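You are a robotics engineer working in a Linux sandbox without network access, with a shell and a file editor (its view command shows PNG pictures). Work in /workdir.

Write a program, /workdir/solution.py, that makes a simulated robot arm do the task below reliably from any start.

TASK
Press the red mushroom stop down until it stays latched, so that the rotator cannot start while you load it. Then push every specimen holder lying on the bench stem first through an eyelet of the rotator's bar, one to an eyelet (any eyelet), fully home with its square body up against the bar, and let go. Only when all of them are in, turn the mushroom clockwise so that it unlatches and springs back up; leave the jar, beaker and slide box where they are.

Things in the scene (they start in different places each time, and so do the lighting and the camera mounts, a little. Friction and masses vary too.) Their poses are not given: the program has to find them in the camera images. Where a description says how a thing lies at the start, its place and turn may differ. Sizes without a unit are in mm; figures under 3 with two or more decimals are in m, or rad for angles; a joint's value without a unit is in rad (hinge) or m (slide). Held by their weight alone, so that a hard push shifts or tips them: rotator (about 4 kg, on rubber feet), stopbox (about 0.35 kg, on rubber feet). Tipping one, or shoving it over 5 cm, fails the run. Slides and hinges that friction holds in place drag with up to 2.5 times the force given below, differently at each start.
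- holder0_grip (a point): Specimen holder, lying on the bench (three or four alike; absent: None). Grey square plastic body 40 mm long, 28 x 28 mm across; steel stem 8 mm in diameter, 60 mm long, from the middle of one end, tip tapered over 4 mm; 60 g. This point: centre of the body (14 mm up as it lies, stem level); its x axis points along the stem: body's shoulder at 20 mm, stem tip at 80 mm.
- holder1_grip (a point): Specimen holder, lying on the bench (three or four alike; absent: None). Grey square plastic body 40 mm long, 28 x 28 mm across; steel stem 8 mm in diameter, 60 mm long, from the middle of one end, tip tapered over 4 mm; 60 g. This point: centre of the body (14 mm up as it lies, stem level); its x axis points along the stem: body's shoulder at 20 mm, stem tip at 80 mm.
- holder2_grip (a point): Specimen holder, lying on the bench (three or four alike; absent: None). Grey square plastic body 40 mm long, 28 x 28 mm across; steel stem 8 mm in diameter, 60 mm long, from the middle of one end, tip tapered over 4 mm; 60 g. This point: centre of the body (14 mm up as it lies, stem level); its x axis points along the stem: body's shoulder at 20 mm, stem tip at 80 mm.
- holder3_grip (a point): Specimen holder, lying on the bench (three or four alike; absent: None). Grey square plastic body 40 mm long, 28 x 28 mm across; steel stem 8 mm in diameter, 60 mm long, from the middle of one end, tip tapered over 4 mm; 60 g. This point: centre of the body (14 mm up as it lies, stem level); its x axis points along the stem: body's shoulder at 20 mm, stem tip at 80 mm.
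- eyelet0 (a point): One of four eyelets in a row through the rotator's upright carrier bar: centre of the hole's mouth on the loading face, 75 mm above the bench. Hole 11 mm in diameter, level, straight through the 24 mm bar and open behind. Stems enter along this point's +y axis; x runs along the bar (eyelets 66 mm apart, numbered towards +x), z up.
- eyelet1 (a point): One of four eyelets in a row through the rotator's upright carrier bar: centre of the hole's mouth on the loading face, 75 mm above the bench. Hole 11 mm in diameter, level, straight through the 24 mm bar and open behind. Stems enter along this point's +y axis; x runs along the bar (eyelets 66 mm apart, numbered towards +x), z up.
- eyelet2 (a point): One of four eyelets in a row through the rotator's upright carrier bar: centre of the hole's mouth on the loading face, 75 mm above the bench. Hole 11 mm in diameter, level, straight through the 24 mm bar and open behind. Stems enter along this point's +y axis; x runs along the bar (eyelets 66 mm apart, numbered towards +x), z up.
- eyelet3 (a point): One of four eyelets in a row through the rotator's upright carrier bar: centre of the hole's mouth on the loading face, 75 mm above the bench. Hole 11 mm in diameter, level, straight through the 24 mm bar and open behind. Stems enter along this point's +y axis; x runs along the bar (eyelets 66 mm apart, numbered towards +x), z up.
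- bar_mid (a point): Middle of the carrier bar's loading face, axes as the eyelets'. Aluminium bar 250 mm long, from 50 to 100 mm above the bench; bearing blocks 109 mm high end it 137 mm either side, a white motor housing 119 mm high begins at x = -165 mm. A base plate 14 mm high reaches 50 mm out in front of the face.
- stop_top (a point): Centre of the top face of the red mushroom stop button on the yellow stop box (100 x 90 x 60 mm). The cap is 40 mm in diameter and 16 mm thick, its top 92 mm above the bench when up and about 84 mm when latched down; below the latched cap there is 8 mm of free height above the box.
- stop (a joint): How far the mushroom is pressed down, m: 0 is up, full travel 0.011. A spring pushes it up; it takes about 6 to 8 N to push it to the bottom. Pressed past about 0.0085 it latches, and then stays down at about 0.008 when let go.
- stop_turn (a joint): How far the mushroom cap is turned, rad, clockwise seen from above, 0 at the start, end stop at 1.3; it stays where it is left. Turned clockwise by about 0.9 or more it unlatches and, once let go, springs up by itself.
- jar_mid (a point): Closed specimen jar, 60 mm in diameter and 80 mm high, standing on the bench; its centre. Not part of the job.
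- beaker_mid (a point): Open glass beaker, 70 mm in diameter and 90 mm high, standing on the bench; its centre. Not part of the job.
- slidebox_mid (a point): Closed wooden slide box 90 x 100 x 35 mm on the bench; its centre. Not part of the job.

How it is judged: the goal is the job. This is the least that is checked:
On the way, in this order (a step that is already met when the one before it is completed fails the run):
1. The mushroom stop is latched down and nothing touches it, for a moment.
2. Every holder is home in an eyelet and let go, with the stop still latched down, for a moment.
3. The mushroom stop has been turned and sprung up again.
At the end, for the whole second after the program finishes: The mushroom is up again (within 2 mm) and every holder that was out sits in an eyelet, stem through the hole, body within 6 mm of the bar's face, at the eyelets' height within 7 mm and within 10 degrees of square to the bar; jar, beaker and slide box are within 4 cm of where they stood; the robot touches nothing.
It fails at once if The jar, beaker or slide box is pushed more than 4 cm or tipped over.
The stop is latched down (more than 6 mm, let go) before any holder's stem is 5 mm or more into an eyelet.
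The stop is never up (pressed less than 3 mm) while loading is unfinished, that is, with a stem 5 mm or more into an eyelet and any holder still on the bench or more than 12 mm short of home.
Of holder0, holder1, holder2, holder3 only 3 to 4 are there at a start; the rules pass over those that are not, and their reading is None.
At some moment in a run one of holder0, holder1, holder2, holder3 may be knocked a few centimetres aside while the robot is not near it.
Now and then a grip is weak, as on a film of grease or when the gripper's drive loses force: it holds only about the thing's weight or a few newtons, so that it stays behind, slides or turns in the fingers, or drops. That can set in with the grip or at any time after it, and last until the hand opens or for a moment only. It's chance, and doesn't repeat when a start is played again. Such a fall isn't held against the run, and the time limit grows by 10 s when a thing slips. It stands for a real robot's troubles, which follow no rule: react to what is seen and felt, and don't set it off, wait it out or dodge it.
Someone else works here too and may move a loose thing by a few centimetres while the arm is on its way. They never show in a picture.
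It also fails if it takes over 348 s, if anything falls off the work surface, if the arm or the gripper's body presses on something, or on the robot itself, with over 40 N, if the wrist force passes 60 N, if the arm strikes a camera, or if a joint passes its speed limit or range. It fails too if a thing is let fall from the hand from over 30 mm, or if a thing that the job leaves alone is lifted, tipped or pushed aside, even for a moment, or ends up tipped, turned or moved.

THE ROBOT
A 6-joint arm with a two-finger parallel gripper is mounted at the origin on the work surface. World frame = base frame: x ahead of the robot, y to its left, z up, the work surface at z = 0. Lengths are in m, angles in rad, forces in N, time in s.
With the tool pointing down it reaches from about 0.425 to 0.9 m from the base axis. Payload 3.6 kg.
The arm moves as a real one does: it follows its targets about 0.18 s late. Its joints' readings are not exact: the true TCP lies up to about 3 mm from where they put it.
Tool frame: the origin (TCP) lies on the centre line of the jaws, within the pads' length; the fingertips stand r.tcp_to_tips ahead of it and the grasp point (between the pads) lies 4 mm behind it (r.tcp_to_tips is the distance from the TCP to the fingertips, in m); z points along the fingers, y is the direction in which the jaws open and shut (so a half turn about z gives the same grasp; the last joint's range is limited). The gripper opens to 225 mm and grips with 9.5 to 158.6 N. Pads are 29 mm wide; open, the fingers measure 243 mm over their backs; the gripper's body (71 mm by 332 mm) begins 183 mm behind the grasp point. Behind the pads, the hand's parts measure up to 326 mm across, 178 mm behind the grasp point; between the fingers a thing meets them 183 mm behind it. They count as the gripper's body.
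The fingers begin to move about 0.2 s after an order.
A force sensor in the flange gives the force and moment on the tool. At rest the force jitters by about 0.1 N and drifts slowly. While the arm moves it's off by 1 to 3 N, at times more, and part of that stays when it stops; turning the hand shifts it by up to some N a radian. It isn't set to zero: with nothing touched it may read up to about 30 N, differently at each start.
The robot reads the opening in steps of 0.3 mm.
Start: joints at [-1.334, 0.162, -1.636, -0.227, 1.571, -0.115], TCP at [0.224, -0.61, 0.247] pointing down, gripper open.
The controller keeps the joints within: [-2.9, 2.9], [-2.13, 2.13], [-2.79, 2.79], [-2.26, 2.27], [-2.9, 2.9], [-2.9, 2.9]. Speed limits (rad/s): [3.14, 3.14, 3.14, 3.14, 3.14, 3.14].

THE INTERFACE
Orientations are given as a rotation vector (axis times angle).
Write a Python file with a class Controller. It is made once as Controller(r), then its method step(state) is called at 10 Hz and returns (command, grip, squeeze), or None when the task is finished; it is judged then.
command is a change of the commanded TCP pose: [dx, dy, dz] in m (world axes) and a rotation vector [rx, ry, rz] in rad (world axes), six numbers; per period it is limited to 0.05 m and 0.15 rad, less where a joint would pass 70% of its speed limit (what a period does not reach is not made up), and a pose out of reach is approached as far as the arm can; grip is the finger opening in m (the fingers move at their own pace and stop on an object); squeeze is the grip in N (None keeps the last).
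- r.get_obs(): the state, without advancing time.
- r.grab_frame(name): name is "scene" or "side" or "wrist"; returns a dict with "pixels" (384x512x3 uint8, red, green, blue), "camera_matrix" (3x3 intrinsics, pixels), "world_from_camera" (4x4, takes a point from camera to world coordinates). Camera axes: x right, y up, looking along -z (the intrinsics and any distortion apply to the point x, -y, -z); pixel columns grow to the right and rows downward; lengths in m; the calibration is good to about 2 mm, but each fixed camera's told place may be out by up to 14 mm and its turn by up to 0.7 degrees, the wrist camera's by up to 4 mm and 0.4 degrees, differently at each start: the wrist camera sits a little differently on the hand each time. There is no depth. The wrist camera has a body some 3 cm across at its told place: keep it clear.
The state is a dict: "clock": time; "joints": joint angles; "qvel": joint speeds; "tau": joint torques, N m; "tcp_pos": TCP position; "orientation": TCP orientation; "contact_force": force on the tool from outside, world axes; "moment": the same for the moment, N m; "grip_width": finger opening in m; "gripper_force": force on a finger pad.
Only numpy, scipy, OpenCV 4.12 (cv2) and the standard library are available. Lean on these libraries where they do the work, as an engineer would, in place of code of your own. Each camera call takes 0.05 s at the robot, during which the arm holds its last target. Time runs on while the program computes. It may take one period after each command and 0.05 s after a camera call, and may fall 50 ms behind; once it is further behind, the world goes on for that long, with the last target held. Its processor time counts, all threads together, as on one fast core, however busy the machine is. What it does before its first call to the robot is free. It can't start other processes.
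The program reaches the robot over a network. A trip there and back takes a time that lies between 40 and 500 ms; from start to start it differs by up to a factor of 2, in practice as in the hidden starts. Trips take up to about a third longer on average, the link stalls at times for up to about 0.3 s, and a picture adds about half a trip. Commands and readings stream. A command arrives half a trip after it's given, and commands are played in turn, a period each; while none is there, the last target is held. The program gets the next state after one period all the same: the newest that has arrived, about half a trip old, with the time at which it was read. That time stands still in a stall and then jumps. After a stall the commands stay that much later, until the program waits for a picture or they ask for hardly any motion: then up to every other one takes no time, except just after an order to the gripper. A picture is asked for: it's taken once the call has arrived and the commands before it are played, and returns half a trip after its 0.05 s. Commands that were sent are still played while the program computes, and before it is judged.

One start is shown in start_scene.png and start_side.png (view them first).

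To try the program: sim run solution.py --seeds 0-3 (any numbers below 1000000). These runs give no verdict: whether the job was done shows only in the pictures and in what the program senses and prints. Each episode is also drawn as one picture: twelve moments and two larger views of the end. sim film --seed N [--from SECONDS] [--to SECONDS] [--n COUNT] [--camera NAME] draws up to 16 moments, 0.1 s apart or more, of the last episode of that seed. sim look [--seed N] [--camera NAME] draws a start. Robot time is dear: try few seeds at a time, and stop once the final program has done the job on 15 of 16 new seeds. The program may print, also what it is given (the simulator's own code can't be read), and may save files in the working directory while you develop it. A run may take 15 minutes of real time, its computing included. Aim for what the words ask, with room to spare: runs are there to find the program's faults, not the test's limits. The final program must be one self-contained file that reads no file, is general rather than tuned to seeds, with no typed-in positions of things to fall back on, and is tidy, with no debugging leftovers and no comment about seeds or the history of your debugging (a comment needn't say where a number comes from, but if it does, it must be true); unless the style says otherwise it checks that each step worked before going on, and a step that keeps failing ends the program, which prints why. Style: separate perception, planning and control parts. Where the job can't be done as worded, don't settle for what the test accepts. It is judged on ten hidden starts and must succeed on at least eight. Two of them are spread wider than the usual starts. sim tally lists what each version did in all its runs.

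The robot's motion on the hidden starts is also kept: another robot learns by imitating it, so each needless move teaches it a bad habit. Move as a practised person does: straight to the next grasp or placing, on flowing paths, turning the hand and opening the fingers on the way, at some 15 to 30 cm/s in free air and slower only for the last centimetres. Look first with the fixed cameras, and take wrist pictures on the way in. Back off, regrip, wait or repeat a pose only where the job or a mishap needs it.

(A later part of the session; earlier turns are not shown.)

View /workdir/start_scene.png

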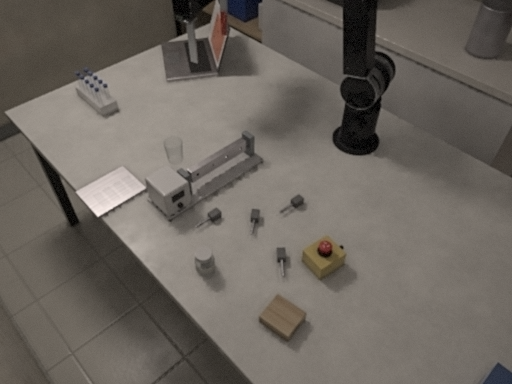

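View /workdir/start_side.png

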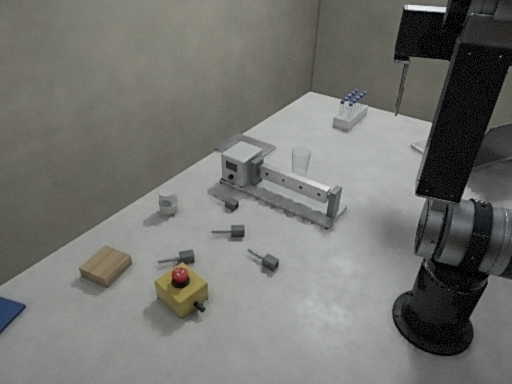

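View /workdir/pics/part_2_1.png

View /workdir/pics/part_3_2.png

```bash
cd /workdir; sim film --seed 1 --from 93.6 --to 95.1 --n 16 --camera wrist;  sim film --seed 1 --from 61.5 --to 69 --n 16 --camera side
```

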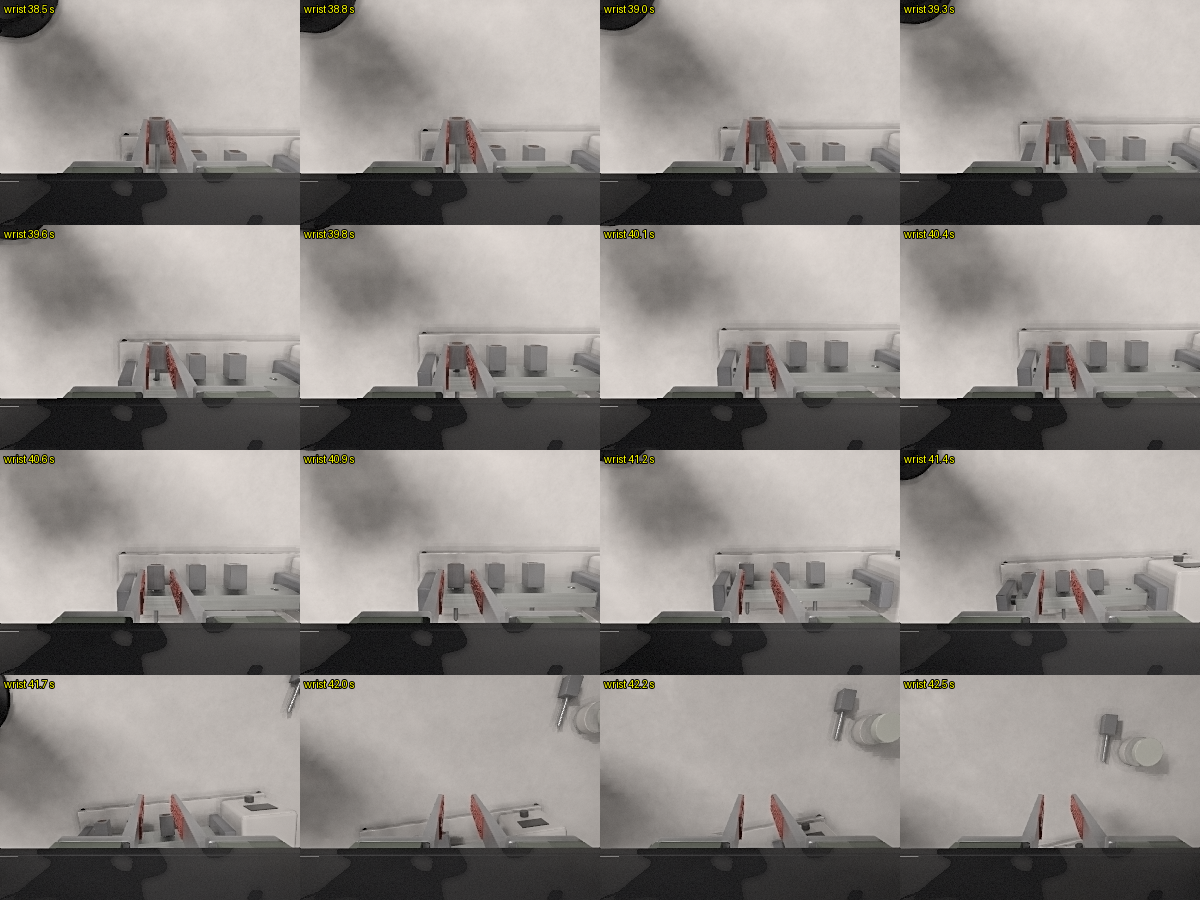

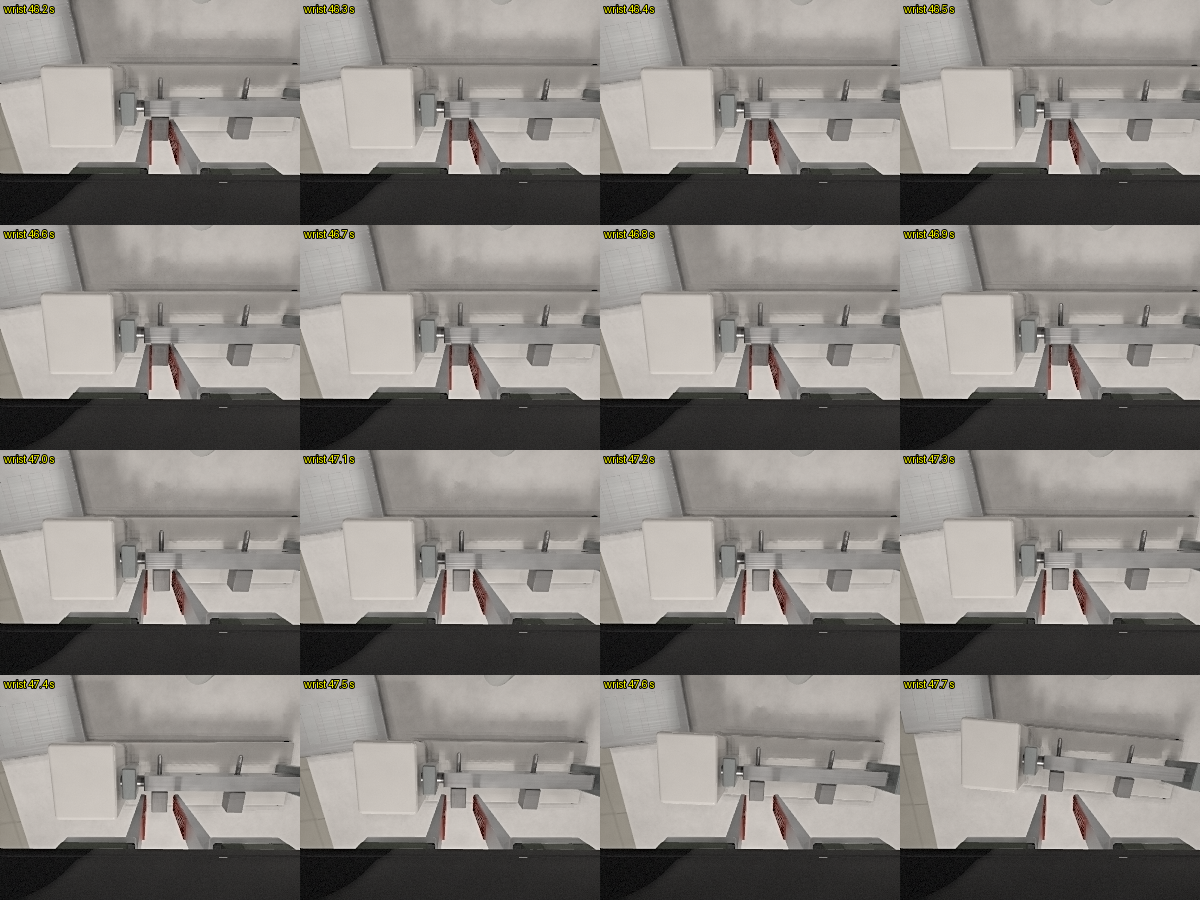

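```text
picture: /workdir/pics/part_4_1.png
picture: /workdir/pics/part_5_1.png
```

```bash
cd /workdir; sim film --seed 1 --from 40.4 --to 41.4 --n 6 --camera wrist; python3 -c "
import cv2,numpy as np
a=[cv2.imread(f'pics/part_{i}_1.png') for i in (6,4,5)];print([x.shape for x in a])
cv2.imwrite('m.png',np.vstack([cv2.resize(x,(1600,int(x.shape[0]*1600/x.shape[1])),interpolation=cv2.INTER_CUBIC) for x in a[:2]]))"
```

View /workdir/m.png

```text
picture: /workdir/pics/part_6_1.png
[(600, 1200, 3), (900, 1200, 3), (900, 1200, 3)]
```

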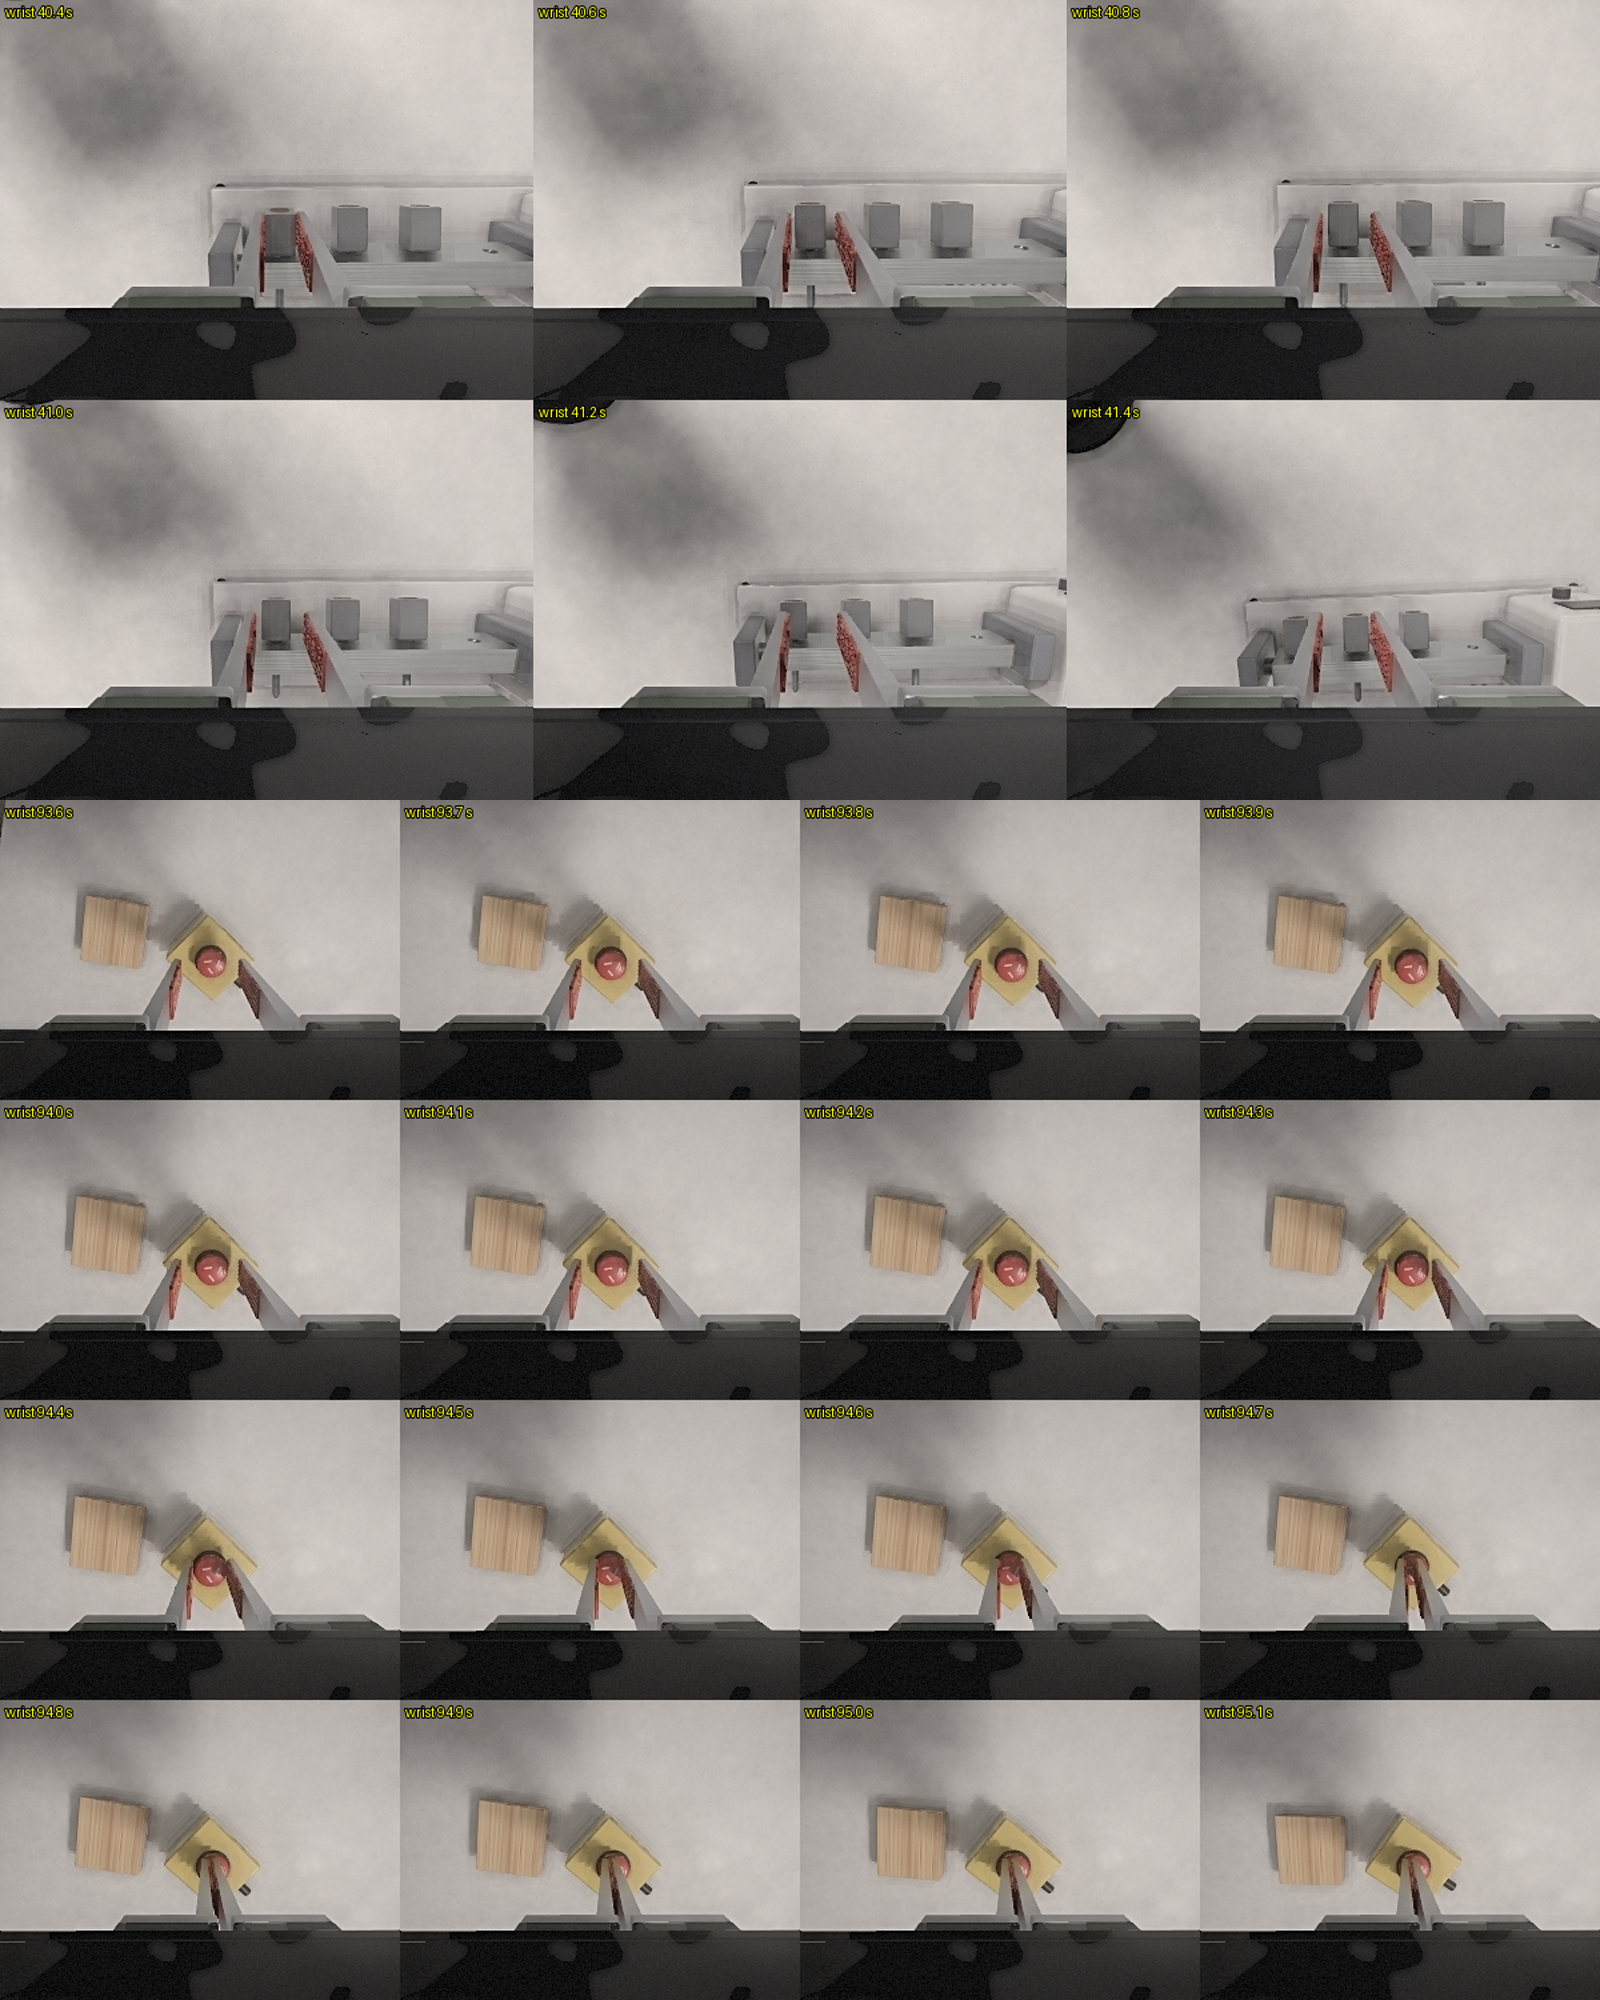

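```bash
cd /workdir; python3 - <<'E'
exec(open('dev/ed.py').read())
e=Ed('dev/part1.py')
e.rep("SAG = 4 * MM  # of a holder's body, once let go, in the play of its eyelet","SAG = 0.12  # rad: the slope of a holder, once let go, in the play of its eyelet")
e.rep("rigid([0, -0.12, 0], [-1.5 * MM, 0, -SAG])","rigid([0, -SAG, 0], [-3 * MM, 0, -4 * MM])")
e.rep("-50 * MM, 3 * MM))","-50 * MM, 7 * MM))")
e.rep("ARM_OFFSET = 0.075  # of the arm's plane from the base axis\n","""ARM_OFFSET = 0.075              # of the arm's plane from the base axis
WRIST_FROM_TCP = (-0.241, 0.1)  # in that plane: outward, and up less the shoulder's height
ELBOW_FOLDED = 0.162            # least distance from the shoulder to the wrist
""")
e.save()
e=Ed('dev/part2.py')
e.rep("def reachable(pose)",'''def wrist_place(point):
    """Where the wrist is from the shoulder, outward and up, with the TCP at a point."""
    return np.array([np.sqrt(point[0] ** 2 + point[1] ** 2 - ARM_OFFSET ** 2), point[2]]) + WRIST_FROM_TCP


def lowest_height(point):
    """How low the TCP can go at a place; near the base the folded elbow limits it."""
    return np.sqrt(max(ELBOW_FOLDED ** 2 - wrist_place(point)[0] ** 2, 0)) - WRIST_FROM_TCP[1]


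def lift_off(hand):
    """A first small rise that leaves the elbow still: it sticks, and a holder would scrape the bench."""
    outward, up = unit(wrist_place(hand)) * 8 * MM
    return hand + UP * outward - np.append(turn(arm_bearing(hand))[:, 0], 0) * up


def reachable(pose)''')
e.rep("        if clearance(to_world(holder, fingers), obstacles) > opening / 2 - BODY_HALF - 1.5 * MM:\n","""        if (holder[2] + rise > lowest_height(shifted(holder, x=along))
                and clearance(to_world(holder, fingers), obstacles) > opening / 2 - BODY_HALF - 1.5 * MM):
""")
e.span("def plan_grasp","    for rise, along",'''def choose_side(holder, seat, hand_yaw):
    """Of the two ways round to grasp a holder, the one that turns the hand least."""
    def turning(grasp):
        pick, place = grasp.hand(holder), grasp.hand(seat)
        if max(abs(pose[3] - arm_bearing(pose)) for pose in (pick, place)) > WRIST_RANGE:
            return np.inf
        return abs(pick[3] - hand_yaw) + abs(place[3] - pick[3]) + BACKWARD_COST * grasp.backward

    return min(Grasp(False), Grasp(True), key=turning)


def plan_grasp(holder, seat, hand_yaw, obstacles, tips):
    """The deepest, most central grasp that leaves the fingers room; None if there is none."""
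    backward = choose_side(holder, seat, hand_yaw).backward
''')
e.rep("grasp or plan_grasp(self.holders[i], seats[e], hand[3], [], self.tips)","grasp or choose_side(self.holders[i], seats[e], hand[3])")
e.rep("9.5, 14.0, 30.0  # a holder that is blocked slides in the fingers","9.5, 18.0, 30.0")
e.rep("        change, self.target = pose - self.target, pose\n","        pose = at_height(pose, max(pose[2], lowest_height(pose)))\n        change, self.target = pose - self.target, pose\n")
e.rep("        rise = [Waypoint(overhead(low), 0.22, 45 * MM)] if low[2] < TRAVEL_HEIGHT - 5 * MM else []","        climb = TRAVEL_HEIGHT - low[2]\n        rise = [Waypoint(overhead(low), 0.22, min(45 * MM, 0.6 * climb))] if climb > 5 * MM else []")
e.span("    def recover","class Push",'''    def resynchronise(self, tolerance):
        """At a stop in free air: if the arm is off its target, take its place at rest as the target."""
        def on_target():
            return np.linalg.norm(self.position - self.target[:3]) < tolerance

        if not (yield from self.wait(1.5, on_target)):
            self.target = reachable(pose_of(rigid(self.state["orientation"], self.position)))


''')
e.span("    def still","    def lost_holder","")
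e.rep("yield from self.arm.recover()","yield from self.arm.resynchronise(2 * MM)")
e.rep("        yield from arm.recover()\n","        yield from arm.resynchronise(3 * MM)\n")
e.span("        yield from self.load_holders()\n        while not","    def mishap",'''        yield from self.load_holders()
        yield from self.grip_cap()
        while not self.looks_loaded():
            self.mishap("the rotator does not look fully loaded")
            yield from self.arm.grip(CAP_OPENING)
            yield from self.take_stock()
            false_alarm = self.loaded()
            yield from self.load_holders()
            yield from self.grip_cap()
            if false_alarm:
                break
        yield from self.release_stop()

''')
e.span("    def above_stop","    def look_at_stop","")
e.rep("            yield from self.arm.travel(self.above_stop(yaw, setback), opening)","            above = overhead(with_yaw_near(self.stop, yaw, UNLATCH_TURN), setback)\n            yield from self.arm.travel(above, opening)")
e.span("    def release_stop","    # ---- The holders",'''    def grip_cap(self):
        """Take the latched cap between the fingers; they are still closing when this returns."""
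        arm = self.arm
        yield from self.look_at_stop(arm.target[3], 0.0, CAP_OPENING)
        yield from arm.resynchronise(4 * MM)
        hold = np.array([*self.stop[:2], self.bench + CAP_LATCHED - 13 * MM + self.tips, arm.target[3]])
        yield from arm.move(Waypoint(hold + UP * 45 * MM, NEAR_SPEED, 20 * MM),
                            Waypoint(hold + UP * 18 * MM, NEAR_SPEED), Waypoint(hold, 0.06))
        yield from arm.grip(0.0, 0.3, CAP_SQUEEZE)

    def release_stop(self):
        """Turn the gripped cap clockwise, let go, and see that it has sprung up."""
        arm = self.arm
        for attempt in range(ATTEMPTS):
            if attempt:
                self.mishap("the stop did not spring up")
                yield from self.grip_cap()
            yield from arm.wait(1.5, lambda: arm.state["gripper_force"] > 5)
            if abs(arm.width - 2 * CAP_RADIUS) < 4 * MM:
                pressed = arm.target - UP * 3.3 * MM  # bearing down keeps the light box from turning along
                yield from arm.move(Waypoint(pressed, 0.02), Waypoint(shifted(pressed, yaw=-UNLATCH_TURN), 0.2))
            yield from arm.grip(CAP_OPENING)
            yield from arm.move(Waypoint(overhead(arm.target), NEAR_SPEED))
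            seen = measure_stop(self.cameras.wrist())
            if seen is not None and seen[1] > (CAP_UP + CAP_LATCHED) / 2:
                return
        raise Failure("the stop does not unlatch")

''')
e.rep("    def grip(self, opening, seconds=0.4):\n        self.opening = opening\n","    def grip(self, opening, seconds=0.4, squeeze=None):\n        self.opening, self.squeeze = opening, squeeze or self.squeeze\n")
e.rep("        yield from arm.grip(Grasp.opening)\n        arm.squeeze = HOLDER_SQUEEZE\n","        yield from arm.grip(Grasp.opening)\n")
e.span("    def confirm_loading","    def load_next",'''    def looks_loaded(self):
        """Whether the fixed cameras show the holders in line in their eyelets, and none left over."""
        full, doubtful, views = len(self.shortfalls) == len(EYELET_X), set(self.shortfalls), []
        for name in Cameras.FIXED:
            if doubtful or not full:
                views += self.cameras.fixed([name])
                doubtful -= holders_in_line(views[-1], self.rotator, self.shortfalls)
        return not doubtful and (full or not self.holders_from_afar(views))

    def check_seated(self, view):
        """Note any loaded holder that a wrist view shows to have come partly out."""
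        for eyelet in self.shortfalls:
            shortfall, score = measure_shortfall(view, seat_pose(self.rotator, eyelet))
            if score > 0.3:
                self.shortfalls[eyelet] = shortfall

''')
e.rep("shortfall > 3 * MM]","shortfall > 3.5 * MM]")
e.span("        yield from arm.grip(0.0)\n        under_bar","    @property\n    def inward",'''        yield from arm.grip(0.0, 0.5, HOLDER_SQUEEZE)
        under_bar = to_local(self.rotator, to_world(holder, [STEM_TIP, 0, 0]))[1] + 20 * MM
        arm.exit = [Waypoint(lift_off(hand), NEAR_SPEED, 3 * MM)]
        if under_bar > 0:
            arm.exit.append(Waypoint(lift_off(hand) - self.inward * (under_bar + 20 * MM), 0.08, 10 * MM))

''')
e.rep("        arm.opening = grasp.opening\n","        arm.opening = grasp.opening\n        yield from arm.resynchronise(7 * MM)\n")
e.span("            self.update_rotator(view, grasp.backward)","                return True\n",'''            self.update_rotator(view, grasp.backward)
            if (yield from self.insert(held, eyelet)):
''')
e.rep("        if support > 0.4:\n            self.rotator = pose\n","        if support > 0.4:\n            self.rotator = pose\n            self.check_seated(view)\n")
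e.span("    def push_home","    def free_hand",'''    def slide_home(self, contact, home, lead_in):
        """Push on from `contact` until the bar is felt; returns how far short of `home`, and if felt."""
        arm, inward = self.arm, self.inward
        push, full = Push(arm, contact, inward[:3]), (home - contact) @ inward

        def resisted():
            depth, force = push.read()
            return force > (3.5 if depth > full - 2 * MM else 9)

        felt = not (yield from arm.move(*lead_in, Waypoint(home - inward * 3.5 * MM, 0.08), Waypoint(home, 0.015),
                                        Waypoint(home + inward * 3 * MM, 0.0015), until=resisted))
        felt = felt or (yield from arm.wait(0.7, resisted))
        return full - push.read()[0], felt

    def insert(self, grasp, eyelet):
        """Thread the stem, slide the holder home and let go; or plan the way out and return False."""
        arm, inward = self.arm, self.inward
        home = grasp.hand(shifted(seat_pose(self.rotator, eyelet), 0, *AIM_OFFSETS[self.misses % len(AIM_OFFSETS)]))
        mouth = home - inward * (STEM_TIP - SHOULDER)
        short, felt = yield from self.slide_home(mouth, home, [
            Waypoint(mouth - inward * 18 * MM, NEAR_SPEED, 10 * MM), Waypoint(mouth - inward * 9 * MM, 0.04),
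            Waypoint(mouth + inward * 10 * MM, 0.02)])
        if short > 4 * MM or arm.lost_holder() or not (felt or self.measure_grasp(self.cameras.wrist(), grasp, 0.25)):
            arm.exit = [Waypoint(mouth - inward * 10 * MM, 0.07), Waypoint(mouth - inward * 22 * MM, 0.05)]
            return False
        self.shortfalls[eyelet], self.misses = 0.0, 0
        self.count = max(self.count, len(self.shortfalls))
        yield from arm.move(Waypoint(home - inward * (short + 0.4 * MM)))  # let go under load, it would spring back
        yield from arm.grip(Grasp.opening, 0.3)
        if not (felt and self.holders):
            yield from arm.wait(0.2)
            view = self.cameras.wrist()
            self.update_rotator(view, False)
        return True

    def reseat(self, eyelet):
        """Nudge a holder that sits short in its eyelet home with the closed fingers."""
        seat, shortfall = seat_pose(self.rotator, eyelet), self.shortfalls[eyelet]
        behind = Grasp(False, along=-(SHOULDER + 3.5 * MM + PAD_HALF), rise=-4 * MM)
        home, contact = behind.hand(seat), behind.hand(shifted(seat, x=-shortfall, z=-SAG * shortfall))
        yield from self.arm.travel(overhead(contact - self.inward * 20 * MM), 0.0)
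        yield from self.slide_home(contact, home, [Waypoint(contact - self.inward * 20 * MM, NEAR_SPEED, 10 * MM),
                                                   Waypoint(contact - self.inward * 6 * MM, 0.05),
                                                   Waypoint(home - self.inward * 4 * MM, 0.025)])
        self.arm.exit = [Waypoint(home - self.inward * 12 * MM, 0.04, 4 * MM)]
        yield from self.take_stock()

''')
e.rep("[[0, 0], [0, 2], [0, -2], [2, 0], [-2, 0]]","[[0, 0.4], [0, 2], [0, -1.6], [1.8, 0.4], [-1.8, 0.4]]")
e.span("def seat_pose","@dataclass\nclass Grasp","")
e.save()
e=Ed('dev/part1.py')
e.rep("def in_workspace",'''def seat_pose(rotator, eyelet):
    """The pose of a holder that is fully home in an eyelet."""
    return shifted(at_height(rotator, 0), EYELET_X[eyelet], -SHOULDER, EYELET_Z, np.pi / 2)


def in_workspace''')
e.rep("def spot_cap",'''def holders_in_line(view, rotator, eyelets):
    """The eyelets whose holders a fixed view shows to be as far in as the others."""
    rotator, _ = search_pose(view, rotator_model, rotator, level_grid(6 * MM, MM))
    found = {eyelet: measure_shortfall(view, seat_pose(rotator, eyelet)) for eyelet in eyelets}
    seen = {eyelet: shortfall for eyelet, (shortfall, score) in found.items() if score > 0.12}
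    usual = min(np.median(list(seen.values()) or 0), 3 * MM)
    return {eyelet for eyelet, shortfall in seen.items() if shortfall < usual + 4.5 * MM}


def spot_cap''')
e.rep('FIXED = ("side", "scene")','FIXED = ("scene", "side")')
e.rep("CAP_DOME = 8 * MM","CAP_DOME = 6 * MM")
e.save()
E
bash dev/go.sh 3-6;  python3 dev/ev.py 3 4 5 6
```

```text
seed 3: ran (75.77 s, 0.95 s of it while the program computed)
  peaks (forces smoothed over 0.04 s; joint_speed as a share of its limit): {'wrist_N': 19.91, 'joint_speed': 0.55}; upsets: ['stopbox was moved 25 mm at 6.0 s', 'holder3 knocked at 30.0 s']
    60.4 s: the rotator does not look fully loaded
seed 4: ran (136.06 s, 2.09 s of it while the program computed)
  peaks (forces smoothed over 0.04 s; joint_speed as a share of its limit): {'wrist_N': 16.91, 'joint_speed': 0.43}
    44.5 s: the stem did not go in
    51.0 s: a holder is not fully home
    62.9 s: the holder has shifted in the fingers
    76.4 s: a holder is not fully home
    88.2 s: the holder has shifted in the fingers
    110.2 s: the holder has shifted in the fingers
    124.5 s: a holder is not where it was seen
seed 5: ran (82.94 s, 0.96 s of it while the program computed)
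  peaks (forces smoothed over 0.04 s; joint_speed as a share of its limit): {'wrist_N': 14.99, 'joint_speed': 0.39}; upsets: ['holder3 knocked at 66.3 s']
    49.1 s: the holder has shifted in the fingers
    69.6 s: the rotator does not look fully loaded
seed 6: ran (85.74 s, 1.46 s of it while the program computed)
  peaks (forces smoothed over 0.04 s; joint_speed as a share of its limit): {'wrist_N': 15.98, 'joint_speed': 0.49}; upsets: ['holder0 knocked at 17.8 s']
    15.7 s: the holder slipped out of the fingers
    23.7 s: the stem did not go in
    27.4 s: the stem did not go in
    72.3 s: the rotator does not look fully loaded
seed 3 drawn, picture: /workdir/pics/film_42_3.png
seed 4 drawn, picture: /workdir/pics/film_42_4.png
seed 5 drawn, picture: /workdir/pics/film_42_5.png
seed 6 drawn, picture: /workdir/pics/film_42_6.png
4 run
== seed 3
3 find_rotator [  451.3  -310.4    -1.7 -3072.4] 0.71
4 measure_stop (array([ 338.4,  360.6,    0. , 2633.8]), 101.0)
5 measure_holder [496.2 169.6  12.6 688.3] [  3.1 -17.9   0.  146.5]
6 measure_slip [-0.   0.4  0.  -3.6 21.9] 1.0
6 measure_rotator [-0.2 -1.2 -0. ] 0.1 0.63
7 measure_holder [ 450.   -84.3   12.6 -531.2] [ -0.2 -15.1  -0.   75.4]
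8 measure_slip [-0.5  0.3  0.5 -1.8 -1.8] 1.0
8 measure_rotator [-0.   0.7 -0.3] -0.6 0.66
8 measure_shortfall -0.0 0.42
9 measure_holder [  568.5   108.5    12.6 -3051.6] [  4.5 -20.1  -0.  118.8]
10 measure_slip [  1.2  -0.2  -0.3  -2.4 -35.1] 0.97
10 measure_rotator [-0.3 -0.9  4. ] 5.0 0.35
11 measure_holder [  680.9   244.     12.6 -1099.6] [-18.1  19.4   0.  -29.5]
12 measure_slip [  1.   -0.1  -0.2   0.7 -23.3] 0.99
12 measure_rotator [0.1 1.4 0.3] -0.9 0.39
13 measure_rotator [0.3 0.3 2.8] 1.7 0.54
13 measure_shortfall -0.0 0.28
13 measure_shortfall -0.0 0.27
13 measure_shortfall 1.0 0.2
13 measure_shortfall -6.0 0.13
14 measure_stop (array([ 335.9,  357.6,    0. , 2627.8]), 84.1)
15 measure_shortfall 7.0 0.05
15 measure_shortfall 8.0 0.09
15 measure_shortfall 8.0 0.09
15 measure_shortfall 9.0 0.06
16 measure_shortfall 7.0 0.04
16 measure_shortfall 43.0 0.05
16 measure_shortfall 28.0 0.03
16 measure_shortfall 38.0 -0.16
17 find_rotator [  451.5  -310.1    -1.7 -3072.8] 0.77
17 measure_shortfall -0.0 0.41
17 measure_shortfall 1.0 0.6
17 measure_shortfall -0.0 0.48
17 measure_shortfall -5.0 0.4
20 measure_stop (array([ 336.1,  357.9,    0. , 2621.2]), 84.1)
21 measure_stop (array([ 337. ,  357.5,    0. , 2641.1]), 91.5)
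push 7.3: -6.5/0.0 -3.7/-0.4 -2.1/-0.1 -0.6/-0.1 1.0/-0.1 1.8/5.3 3.3/6.1 4.2/8.7 5.5/4.1 6.4/3.9 7.2/3.6 7.9/3.7 9.5/4.7 10.4/4.9 10.8/4.7 11.5/4.9 11.6/4.6 11.6/4.8 11.9/5.8 12.4/7.3 12.1/3.9 11.1/3.6 7.9/-1.6
push 18.0: -7.8/0.0 -5.4/0.0 -4.3/0.0 -3.6/-0.2 -2.9/0.0 0.0/0.1 2.9/-0.1 5.2/0.4 7.6/0.6 10.7/0.7 15.3/0.8 22.7/1.2 30.3/-0.1 37.5/-0.1 45.8/-0.1 51.8/-1.2 55.9/-0.5 58.2/0.3 59.6/0.4 60.1/5.2
push 27.8: -7.1/0.0 -5.4/0.0 -4.2/0.0 -3.4/0.6 -2.6/0.5 0.4/0.3 2.2/-0.2 6.1/0.2 7.8/0.7 11.2/0.8 15.1/-0.2 21.7/0.8 29.6/0.3 35.9/0.2 47.5/0.3 53.5/-0.2 57.3/0.9 59.1/1.4 60.1/5.1
push 38.6: -6.9/0.0 -5.8/0.0 -4.6/0.0 -3.2/0.5 -1.0/-0.3 2.2/0.3 4.5/-0.0 6.8/0.0 8.1/0.4 13.0/1.9 19.2/2.0 22.6/2.4 33.3/2.0 37.7/2.2 45.2/1.2 53.8/0.9 56.5/1.1 58.7/1.0 59.7/13.2
push 50.2: -8.0/0.0 -6.6/0.0 -5.0/0.0 -3.0/0.3 0.5/-0.9 2.3/0.0 3.7/0.1 5.9/0.5 9.3/0.8 10.9/1.5 18.4/2.0 24.2/1.5 33.2/0.4 39.0/0.8 46.7/0.8 53.2/0.6 56.8/0.1 58.9/0.9 60.1/1.1 60.3/1.7 60.4/7.9
== seed 4
3 find_rotator [ 567.1 -214.7   -1.5 2986.1] 0.81
4 measure_stop (array([442.8, 478.7,   0. , 259. ]), 89.5)
5 measure_holder [568.9 254.9  12.1 755.4] [ -1.7 -10.3  -0.   25.2]
6 measure_slip [ 1.9  0.5  1.  -1.7 -7.5] 0.98
6 measure_rotator [-0.5 -1.1 -0.1] 1.4 0.76
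7 measure_holder [ 588.2   47.9   12.1 1787.9] [  0.2 -12.8  -0.   30.5]
8 measure_slip [ 0.6 -0.6 -0.1 -2.6 -0.1] 0.87
8 measure_rotator [-2.8  2.6 -0.1] 5.2 0.35
9 measure_holder [564.3 179.5  12.1 501.2] [ -0.7 -11.1  -0.   35. ]
10 measure_slip [ 2.6  0.5 -0.1 -0.9 67.9] 0.8
10 measure_rotator [-0.   0.7  0. ] -0.4 0.7
10 measure_shortfall -6.0 0.28
10 measure_shortfall -1.0 0.37
11 measure_slip [ 2.6  0.5 -0.3 -1.4 68.5] 0.86
11 find_rotator [ 565.  -224.9   -1.7 3005.5] 0.7
11 measure_shortfall -6.0 0.25
11 measure_shortfall -6.0 0.38
12 measure_rotator [0.9 0.3 0.1] -0.1 0.65
12 measure_shortfall -2.0 0.28
12 measure_shortfall -0.0 0.25
12 measure_shortfall 7.0 0.49
13 find_rotator [ 564.6 -225.2   -1.1 3004.7] 0.84
13 measure_shortfall -4.0 0.08
13 measure_shortfall -1.0 0.16
13 measure_shortfall -0.0 0.27
13 measure_shortfall -3.0 0.32
13 measure_holder [  602.5  -217.9    26.1 -1727.9] [ 0.2  8.4  0.  21.8]
16 measure_holder [  602.7  -209.5    26.1 -1706.1] [ -3.4   0.5   0.  -40.6]
17 measure_slip [-19.7  -0.3   0.1   5.7 -33.8] 0.7
18 measure_holder [  617.8   -81.1    12.1 -1707.7] [ 3.4  0.3 -0.  56.4]
19 measure_slip [ 1.6  0.3  0.6 -5.9 -1.1] 0.88
19 measure_rotator [-0.3  0.3  0. ] 1.4 0.68
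19 measure_shortfall -6.0 0.2
19 measure_shortfall -6.0 0.37
20 measure_rotator [ 0.8  0.4 -0.6] -0.6 0.61
20 measure_shortfall 1.0 0.21
20 measure_shortfall -2.0 0.4
20 measure_shortfall 7.0 0.48
21 find_rotator [ 564.7 -225.4   -0.9 3004.3] 0.87
21 measure_shortfall -4.0 0.09
21 measure_shortfall -1.0 0.19
21 measure_shortfall -2.0 0.16
21 measure_shortfall -2.0 0.37
21 measure_holder [  524.5  -209.1    26.1 -1757.9] [ 3.5  9.9  0.  17.6]
21 measure_holder [  625.    -29.3    12.1 -1787.9] [ 0.8  1.  -0.  66.4]
21 measure_holder [  604.7  -201.3    26.1 -1697.9] [ -1.   -0.3   0.  -35.4]
24 measure_holder [  603.7  -201.5    26.1 -1733.3] [ -2.8   0.5   0.  -11.9]
25 measure_slip [ -9.7  -0.5   0.2   2.7 -58.7] 0.7
26 measure_holder [  600.9  -201.     26.1 -1745.2] None
26 measure_holder [ 603.4 -105.8   12.1 1353.7] [-0.2  0.9 -0.  11.3]
27 measure_holder [ 603.2 -104.9   12.1 1365. ] [  0.8  -0.9  -0.  -12.2]
28 measure_slip [-0.2 -0.7  0.  -3.1  3.9] 0.6
28 measure_rotator [3.7 0.8 0.6] 3.4 0.3
29 measure_holder [  528.   -199.2    26.1 -1740.3] None
29 measure_holder [  534.5  -203.6    26.1 -1787.9] [-0.5  1.8 -0.  25.3]
30 measure_slip [  6.5  -0.   -0.    1.7 -15.7] 0.46
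31 measure_holder [ 552.6  -72.3   12.1 4575.1] [  2.1   3.9  -0.  -43.7]
32 measure_slip [-0.5 -0.8 -0.  -0.5 -5.6] 0.6
32 measure_rotator [-5.2 -2.2 -2. ] -20.9 0.18
33 measure_holder [  625.8   -28.3    12.1 -1721.5] None
36 measure_stop (array([440.2, 475.2,   0. , 254.6]), 84.7)
37 measure_shortfall -1.0 0.14
37 measure_shortfall -0.0 0.19
37 measure_shortfall -0.0 0.26
38 measure_shortfall 15.0 -0.0
38 measure_shortfall 32.0 0.14
38 measure_shortfall 35.0 0.09
39 measure_stop (array([440.1, 475.3,   0. , 238.7]), 91.7)
push 8.3: -7.8/0.0 -7.0/0.0 -6.3/0.0 -4.3/0.0 -1.9/-0.8 -0.4/-0.3 1.4/-0.9 2.4/5.2 3.5/5.9 4.5/7.4 6.0/3.5 7.2/3.9 8.3/3.3 9.1/2.8 10.2/3.7 10.6/4.0 11.7/4.0 12.0/4.1 12.0/4.2 12.0/4.2 12.3/4.1 12.9/8.5 12.8/4.0 11.6/2.3 8.9/-1.2 4.6/0.0
push 19.4: -7.4/0.0 -5.3/0.0 -3.3/-0.1 -1.4/-0.0 1.1/0.4 3.3/0.3 5.0/0.4 7.1/0.9 9.2/1.2 12.6/1.6 18.7/0.8 26.9/0.6 34.9/0.6 42.8/0.1 50.0/1.3 55.2/0.6 57.9/1.6 59.5/1.5 60.3/2.1 60.4/7.1
push 30.6: -6.6/0.0 -5.2/0.0 -4.0/0.0 -0.6/0.1 1.5/0.9 3.3/0.4 4.6/0.1 6.8/0.4 9.6/1.4 13.5/1.0 19.6/-0.6 27.8/-0.2 31.8/0.5 38.4/2.5 44.2/0.8 55.0/0.9 57.8/2.1 59.6/1.5 60.5/1.3 60.8/1.9 60.9/2.0 61.4/2.1 61.4/2.6 61.4/3.1 61.4/3.7
push 42.8: -6.5/0.0 -4.9/0.0 -3.3/-0.4 -0.5/0.3 0.7/0.3 2.2/12.4
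push 46.6: -7.2/0.0 -4.8/0.0 -3.2/-0.4 -1.1/-0.5 1.0/-0.4 2.4/2.3 2.7/2.7 4.3/3.6 11.3/1.6 17.3/0.1 24.1/0.1 30.0/0.5 40.0/1.0 47.6/0.2 53.9/0.1 56.9/-0.2 59.0/0.2 60.1/0.4 60.5/3.7
push 51.9: 33.3/0.0 17.1/2.2 2.4/3.9 -5.9/0.0 -3.6/-0.3 -1.5/-0.2 2.4/-0.2 3.5/-0.4 5.1/0.1 6.5/-0.2 7.1/0.6 7.5/2.8 7.7/4.4
push 62.9: -1.3/-0.9 3.0/-0.4 5.7/-0.2 8.6/-1.4 14.7/-1.2 17.7/-0.2 20.7/-1.7 25.4/-0.5 28.9/-1.1 31.2/-0.6 33.5/-0.5 38.7/-1.4 42.6/-1.1 43.8/-0.7 49.3/-0.7 51.9/-1.1 56.3/-1.0 60.1/-1.1 63.6/-1.4 66.8/-0.4 70.3/-0.6 72.3/-0.8 75.6/-1.1 78.6/-1.1 80.2/-0.7
push 72.0: -7.0/0.0 -4.4/0.0 -2.8/-0.3 -1.0/-0.7 0.1/0.0 2.6/0.0 5.0/-0.3 6.2/0.0 8.6/0.1 12.7/0.1 19.1/0.7 26.6/0.1 34.3/-0.1 42.8/0.1 49.4/0.1 54.2/0.4 56.0/0.3 60.2/1.5 60.4/2.8 60.5/3.7
push 77.3: 30.1/0.0 15.3/1.6 10.3/1.8 -3.0/2.8 -6.1/0.0 -3.6/-0.1 -0.3/-0.3 2.6/-0.0 4.1/0.3 5.7/0.3 6.7/0.3 7.1/0.6 7.4/1.6 7.7/3.3 7.9/5.3
push 88.3: -4.8/0.0 -2.4/-2.1 3.1/-0.5 9.8/-0.3 13.9/0.1 18.0/-0.5 23.4/-0.4 26.8/-0.4 31.4/-0.8 34.8/-0.9 37.8/-0.2 41.1/-0.4 45.5/6.5 50.3/6.3 53.5/6.2 57.5/6.6 60.8/5.5
push 100.6: -5.9/0.0 -4.0/0.0 -1.9/0.1 -0.3/0.8 1.9/-0.1 3.2/0.1 4.1/-0.1 7.0/0.4 10.2/1.2 12.6/0.9 19.5/1.0 29.1/1.7 36.8/1.4 45.8/1.4 52.2/0.8 54.8/1.0 58.4/1.6 59.6/7.4
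push 110.2: -7.9/0.0 -4.8/0.0 4.5/0.2 8.5/0.1 11.7/0.5 16.2/0.3 18.0/0.9 21.6/0.9 26.0/0.4 27.7/0.6 36.5/0.1 40.8/0.4 44.1/0.0 47.0/0.3 47.5/-0.1 54.6/0.8 57.8/0.6 61.5/0.2 65.0/0.5 68.6/1.0 71.7/0.8 74.8/-0.1 77.3/0.1 80.1/0.5
push 119.2: -7.1/0.0 -4.8/0.0 -2.9/0.1 -1.2/0.6 0.3/0.4 1.1/0.5 4.1/0.3 6.3/0.5 8.7/0.8 10.7/0.8 17.6/1.0 25.8/1.5 32.3/2.0 38.9/2.7 42.2/2.3 50.8/1.7 55.9/1.9 58.2/2.0 59.3/15.1
== seed 5
3 find_rotator [ 536.3 -181.5   -2.2 3077.1] 0.8
4 measure_stop (array([ 564.4,  324.2,    0. , 2550.6]), 88.8)
5 measure_holder [  437.3   295.5    12.4 -2580.4] [  3.1 -14.8  -0.   96.8]
6 measure_slip [ 0.1 -0.4 -0.2 -2.7  0.7] 0.98
6 measure_rotator [ 2.3 -0.1 -1.8] 6.3 0.21
7 measure_holder [ 444.4  -58.7   12.4 1099.6] [ -8.3 -13.9  -0.   92.3]
8 measure_slip [ 0.9  0.4  0.1  2.4 12.9] 1.0
8 measure_rotator [-0.2 -1.  -0.3] 0.8 0.72
8 measure_shortfall -0.0 0.48
9 measure_holder [ 584.4  -22.9   12.4 -381.2] [ -4.2 -12.7  -0.    0.6]
10 measure_slip [ 0.6  0.2 -0.3  0.2 -5. ] 1.0
10 measure_rotator [-0.2  1.4  0.7] -0.8 0.75
10 measure_shortfall -0.0 0.4
10 measure_shortfall -0.0 0.37
11 measure_holder [ 682.8   59.3   12.4 -127.1] [ -4.5 -14.3   0.   34.4]
12 measure_slip [  0.1   0.3   0.2  -0.1 193.1] 0.87
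13 measure_holder [678.3  45.   12.4 -92.7] [ 0.6 -0.1 -0.  -1.2]
14 measure_slip [0.9 0.3 0.1 0.3 0. ] 0.95
14 measure_rotator [-0.4  0.5  1.6] 0.3 0.66
14 measure_shortfall -1.0 0.44
14 measure_shortfall -0.0 0.44
14 measure_shortfall -1.0 0.38
15 measure_rotator [ 1.3  0.2 -0.1] 1.4 0.58
15 measure_shortfall -0.0 0.3
15 measure_shortfall -0.0 0.35
15 measure_shortfall 1.0 0.31
15 measure_shortfall -0.0 0.51
16 measure_stop (array([ 561.3,  322.3,    0. , 2547.4]), 83.6)
17 measure_shortfall -6.0 0.14
17 measure_shortfall -6.0 0.09
17 measure_shortfall 7.0 0.13
17 measure_shortfall 7.0 0.12
18 measure_shortfall -0.0 0.3
18 measure_shortfall 2.0 0.36
18 measure_shortfall -1.0 0.15
18 measure_shortfall 5.0 -0.04
19 find_rotator [ 536.6 -181.5   -2.  3077.2] 0.78
19 measure_shortfall -6.0 0.46
19 measure_shortfall -0.0 0.57
19 measure_shortfall -6.0 0.38
19 measure_shortfall 1.0 0.39
22 measure_stop (array([ 561.5,  322.6,    0. , 2545.4]), 83.4)
23 measure_stop (array([ 562.1,  322.1,    0. , 2541.7]), 90.9)
push 7.9: -7.4/0.0 -6.7/0.0 -5.3/0.0 -0.6/-0.2 1.0/0.4 2.2/4.9 3.1/6.1 4.3/7.8 5.5/4.8 6.9/3.9 7.9/3.5 8.8/2.7 9.5/4.0 10.5/4.2 11.4/4.1 11.6/3.8 11.6/4.1 11.6/4.9 12.5/4.6 12.8/6.2 12.6/3.4 10.5/3.0 7.5/-1.7
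push 17.6: -6.1/0.0 -3.6/0.8 -1.8/0.7 0.0/0.4 1.3/0.5 2.4/0.7 5.8/0.8 7.8/0.8 10.4/2.2 15.4/2.2 22.6/1.1 31.1/0.0 35.8/-0.0 46.7/0.7 52.9/1.1 56.6/1.4 58.7/1.7 59.0/9.7
push 28.4: -7.9/0.0 -5.5/0.0 -3.4/0.0 -1.5/-0.3 0.1/0.2 2.5/0.6 4.2/0.3 5.8/0.0 7.8/0.6 10.2/1.7 11.2/2.1 19.1/1.4 29.5/0.7 37.4/0.1 42.7/-0.3 52.5/-1.1 56.3/-1.1 58.8/-0.4 59.7/-0.1 59.9/9.3
push 38.6: -7.8/0.0 -4.0/0.0 -2.1/-0.1 -0.2/-0.0 1.5/-0.2 3.4/-0.6 5.4/-0.1 7.6/0.6 8.5/0.6 12.4/1.3 19.3/0.4 23.7/-0.4 30.3/-0.2 44.7/-0.3 51.4/-0.8 54.9/0.2 57.7/0.2 59.7/0.0 60.1/6.0
push 49.1: -7.4/0.0 -3.0/-1.5 2.8/-0.7 8.3/0.8 10.8/-0.0 15.0/-0.6 20.4/0.2 26.0/0.5 29.9/-0.4 32.9/-0.6 37.7/-0.0 40.7/-0.4 45.2/-0.4 49.8/-1.0 53.4/0.2 56.7/-0.1 61.6/-0.6 64.5/0.3 68.5/-0.0 72.7/-0.2 75.6/0.2 77.7/-0.3
push 60.4: -7.3/0.0 -4.2/0.0 -2.0/-0.3 0.4/0.2 1.8/-0.1 4.2/0.4 5.8/0.7 7.8/0.2 10.1/1.1 16.9/0.9 23.5/1.1 31.8/1.1 36.3/0.6 47.7/0.9 52.3/0.0 56.7/0.4 58.6/1.0 59.6/0.9 60.2/2.6 60.3/5.5
== seed 6
3 find_rotator [ 522.5 -220.1   -1.2 3117.5] 0.83
4 measure_stop (array([ 571.3,  311.4,    0. , 2865.4]), 89.3)
5 measure_holder [  603.    153.     12.  -1353.7] [ -5.5 -13.2  -0.   26.8]
6 measure_holder [  597.5   139.9    12.  -1326.9] [-7.1 -0.4 -0.  -6.3]
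7 measure_slip [ 1.1  0.3  0.2  0.8 74.7] 0.96
7 measure_rotator [-0.4  0.3 -0.4] 0.1 0.72
8 measure_slip [ 1.   0.3  0.2  1.  65.1] 0.96
8 find_rotator [ 523.4 -230.7   -1.8 3122.4] 0.7
9 find_rotator [ 523.1 -242.2   -1.6 3128.5] 0.68
9 measure_shortfall -6.0 0.09
9 measure_shortfall -6.0 0.08
9 measure_shortfall -6.0 0.17
9 measure_shortfall -2.0 0.2
9 measure_holder [  559.6   -82.2    12.  -1600.8] [ 1.2  2.5 -0.  -9.2]
9 measure_holder [  698.6   -74.2    12.  -2797.4] [ 0.  -0.  -0.  15.2]
9 measure_holder [509.4  32.1  12.  942.5] [  0.    0.2   0.  -36.7]
9 measure_holder [ 549.  -144.9   12.  1600.8] None
12 measure_holder [  560.8   -79.7    12.  -1610. ] [  0.8  -2.   -0.  -20.3]
13 measure_slip [ 1.5  0.3  0.9 -5.8  4.4] 1.0
13 measure_rotator [ 0.1  0.4 -0.3] 0.1 0.71
13 measure_shortfall -6.0 0.19
14 measure_holder [  698.6   -74.2    12.  -2782.2] [ 0.2 -2.8 -0.  10. ]
15 measure_slip [ 0.7  0.2  0.5 -5.5 -3.7] 0.94
15 measure_rotator [-0.4  0.7  1. ] 0.3 0.72
15 measure_shortfall -5.0 0.22
15 measure_shortfall -0.0 0.4
16 measure_holder [509.4  32.4  12.  905.7] [ -2.    3.5  -0.  140.2]
17 measure_slip [ 1.5  0.3  1.  -5.1  6. ] 1.0
17 measure_rotator [ 0.4 -1.6 -0.8] -0.7 0.71
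17 measure_shortfall -5.0 0.15
17 measure_shortfall -0.0 0.53
17 measure_shortfall -6.0 0.21
18 measure_stop (array([ 567.3,  309.7,    0. , 2866.7]), 84.1)
19 measure_shortfall 29.0 0.01
19 measure_shortfall -6.0 0.14
19 measure_shortfall -6.0 0.03
19 measure_shortfall -6.0 0.16
20 measure_shortfall 8.0 -0.05
20 measure_shortfall 3.0 0.19
20 measure_shortfall 50.0 -0.04
20 measure_shortfall 3.0 0.24
21 find_rotator [ 523.  -242.1   -1.2 3129.5] 0.73
21 measure_shortfall -6.0 0.22
21 measure_shortfall -0.0 0.34
21 measure_shortfall -6.0 0.44
21 measure_shortfall -5.0 0.22
24 measure_stop (array([ 567.8,  310. ,    0. , 2867.4]), 83.9)
25 measure_stop (array([ 568.8,  309.4,    0. , 2863.4]), 92.3)
push 7.6: -6.7/0.0 -3.6/0.4 -1.9/0.5 -0.8/-0.0 -0.3/0.5 1.4/0.2 2.6/6.0 3.7/6.1 4.3/6.4 6.0/4.3 7.4/3.9 8.5/4.5 9.4/4.9 10.6/5.0 11.3/4.6 12.0/5.0 12.1/5.2 12.2/5.2 12.2/5.2 12.4/5.7 12.9/11.8 12.8/6.0 12.5/3.8 9.1/0.2 5.7/-0.5
push 21.9: -5.7/0.0 -4.1/0.0 -2.5/0.8 -0.3/0.5 0.8/3.8 1.3/11.6
push 25.6: -7.4/0.0 -6.1/0.0 -4.4/0.0 -1.5/0.4 0.1/0.1 1.5/5.5 2.0/13.0
push 29.3: -1.5/0.5 3.6/0.9 6.8/0.4 10.7/1.4 13.3/0.8 16.3/-0.4 19.5/0.4 24.2/1.4 27.7/1.0 31.4/0.1 34.5/0.5 38.2/0.3 40.8/0.5 42.9/0.7 45.8/0.1 52.2/0.9 55.8/0.5 58.0/0.8 60.7/0.9 66.3/0.8 69.5/0.7 72.1/1.4 75.9/0.9 78.7/0.8 80.3/1.0
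push 41.1: -6.1/0.0 -4.5/0.0 -2.7/0.7 -1.6/-0.1 -0.2/0.5 2.6/0.6 3.8/0.4 5.9/0.5 9.6/1.2 15.4/1.7 21.4/1.5 28.9/0.9 33.4/0.8 38.6/1.3 50.7/1.7 55.6/0.9 57.9/1.0 59.6/1.3 60.3/1.1 60.4/5.1
push 51.2: -7.5/0.0 -6.5/0.0 -4.7/0.0 -3.2/0.2 -1.6/0.4 0.3/0.6 2.7/0.5 5.2/0.8 7.2/1.1 10.1/2.0 14.4/2.3 18.0/2.4 27.0/2.2 36.0/0.8 43.2/1.2 50.7/0.9 55.0/1.9 57.6/2.1 59.4/2.4 60.2/6.5
push 63.4: -7.1/0.0 -5.3/0.0 -3.5/0.1 -1.8/0.5 -0.2/-0.3 1.2/-0.4 2.1/0.0 5.8/-0.1 8.1/0.2 9.1/0.7 11.8/0.6 22.7/0.6 29.7/1.3 36.9/1.5 44.0/1.7 52.7/1.4 56.5/1.6 58.4/1.9 60.2/1.5 60.4/8.2
```

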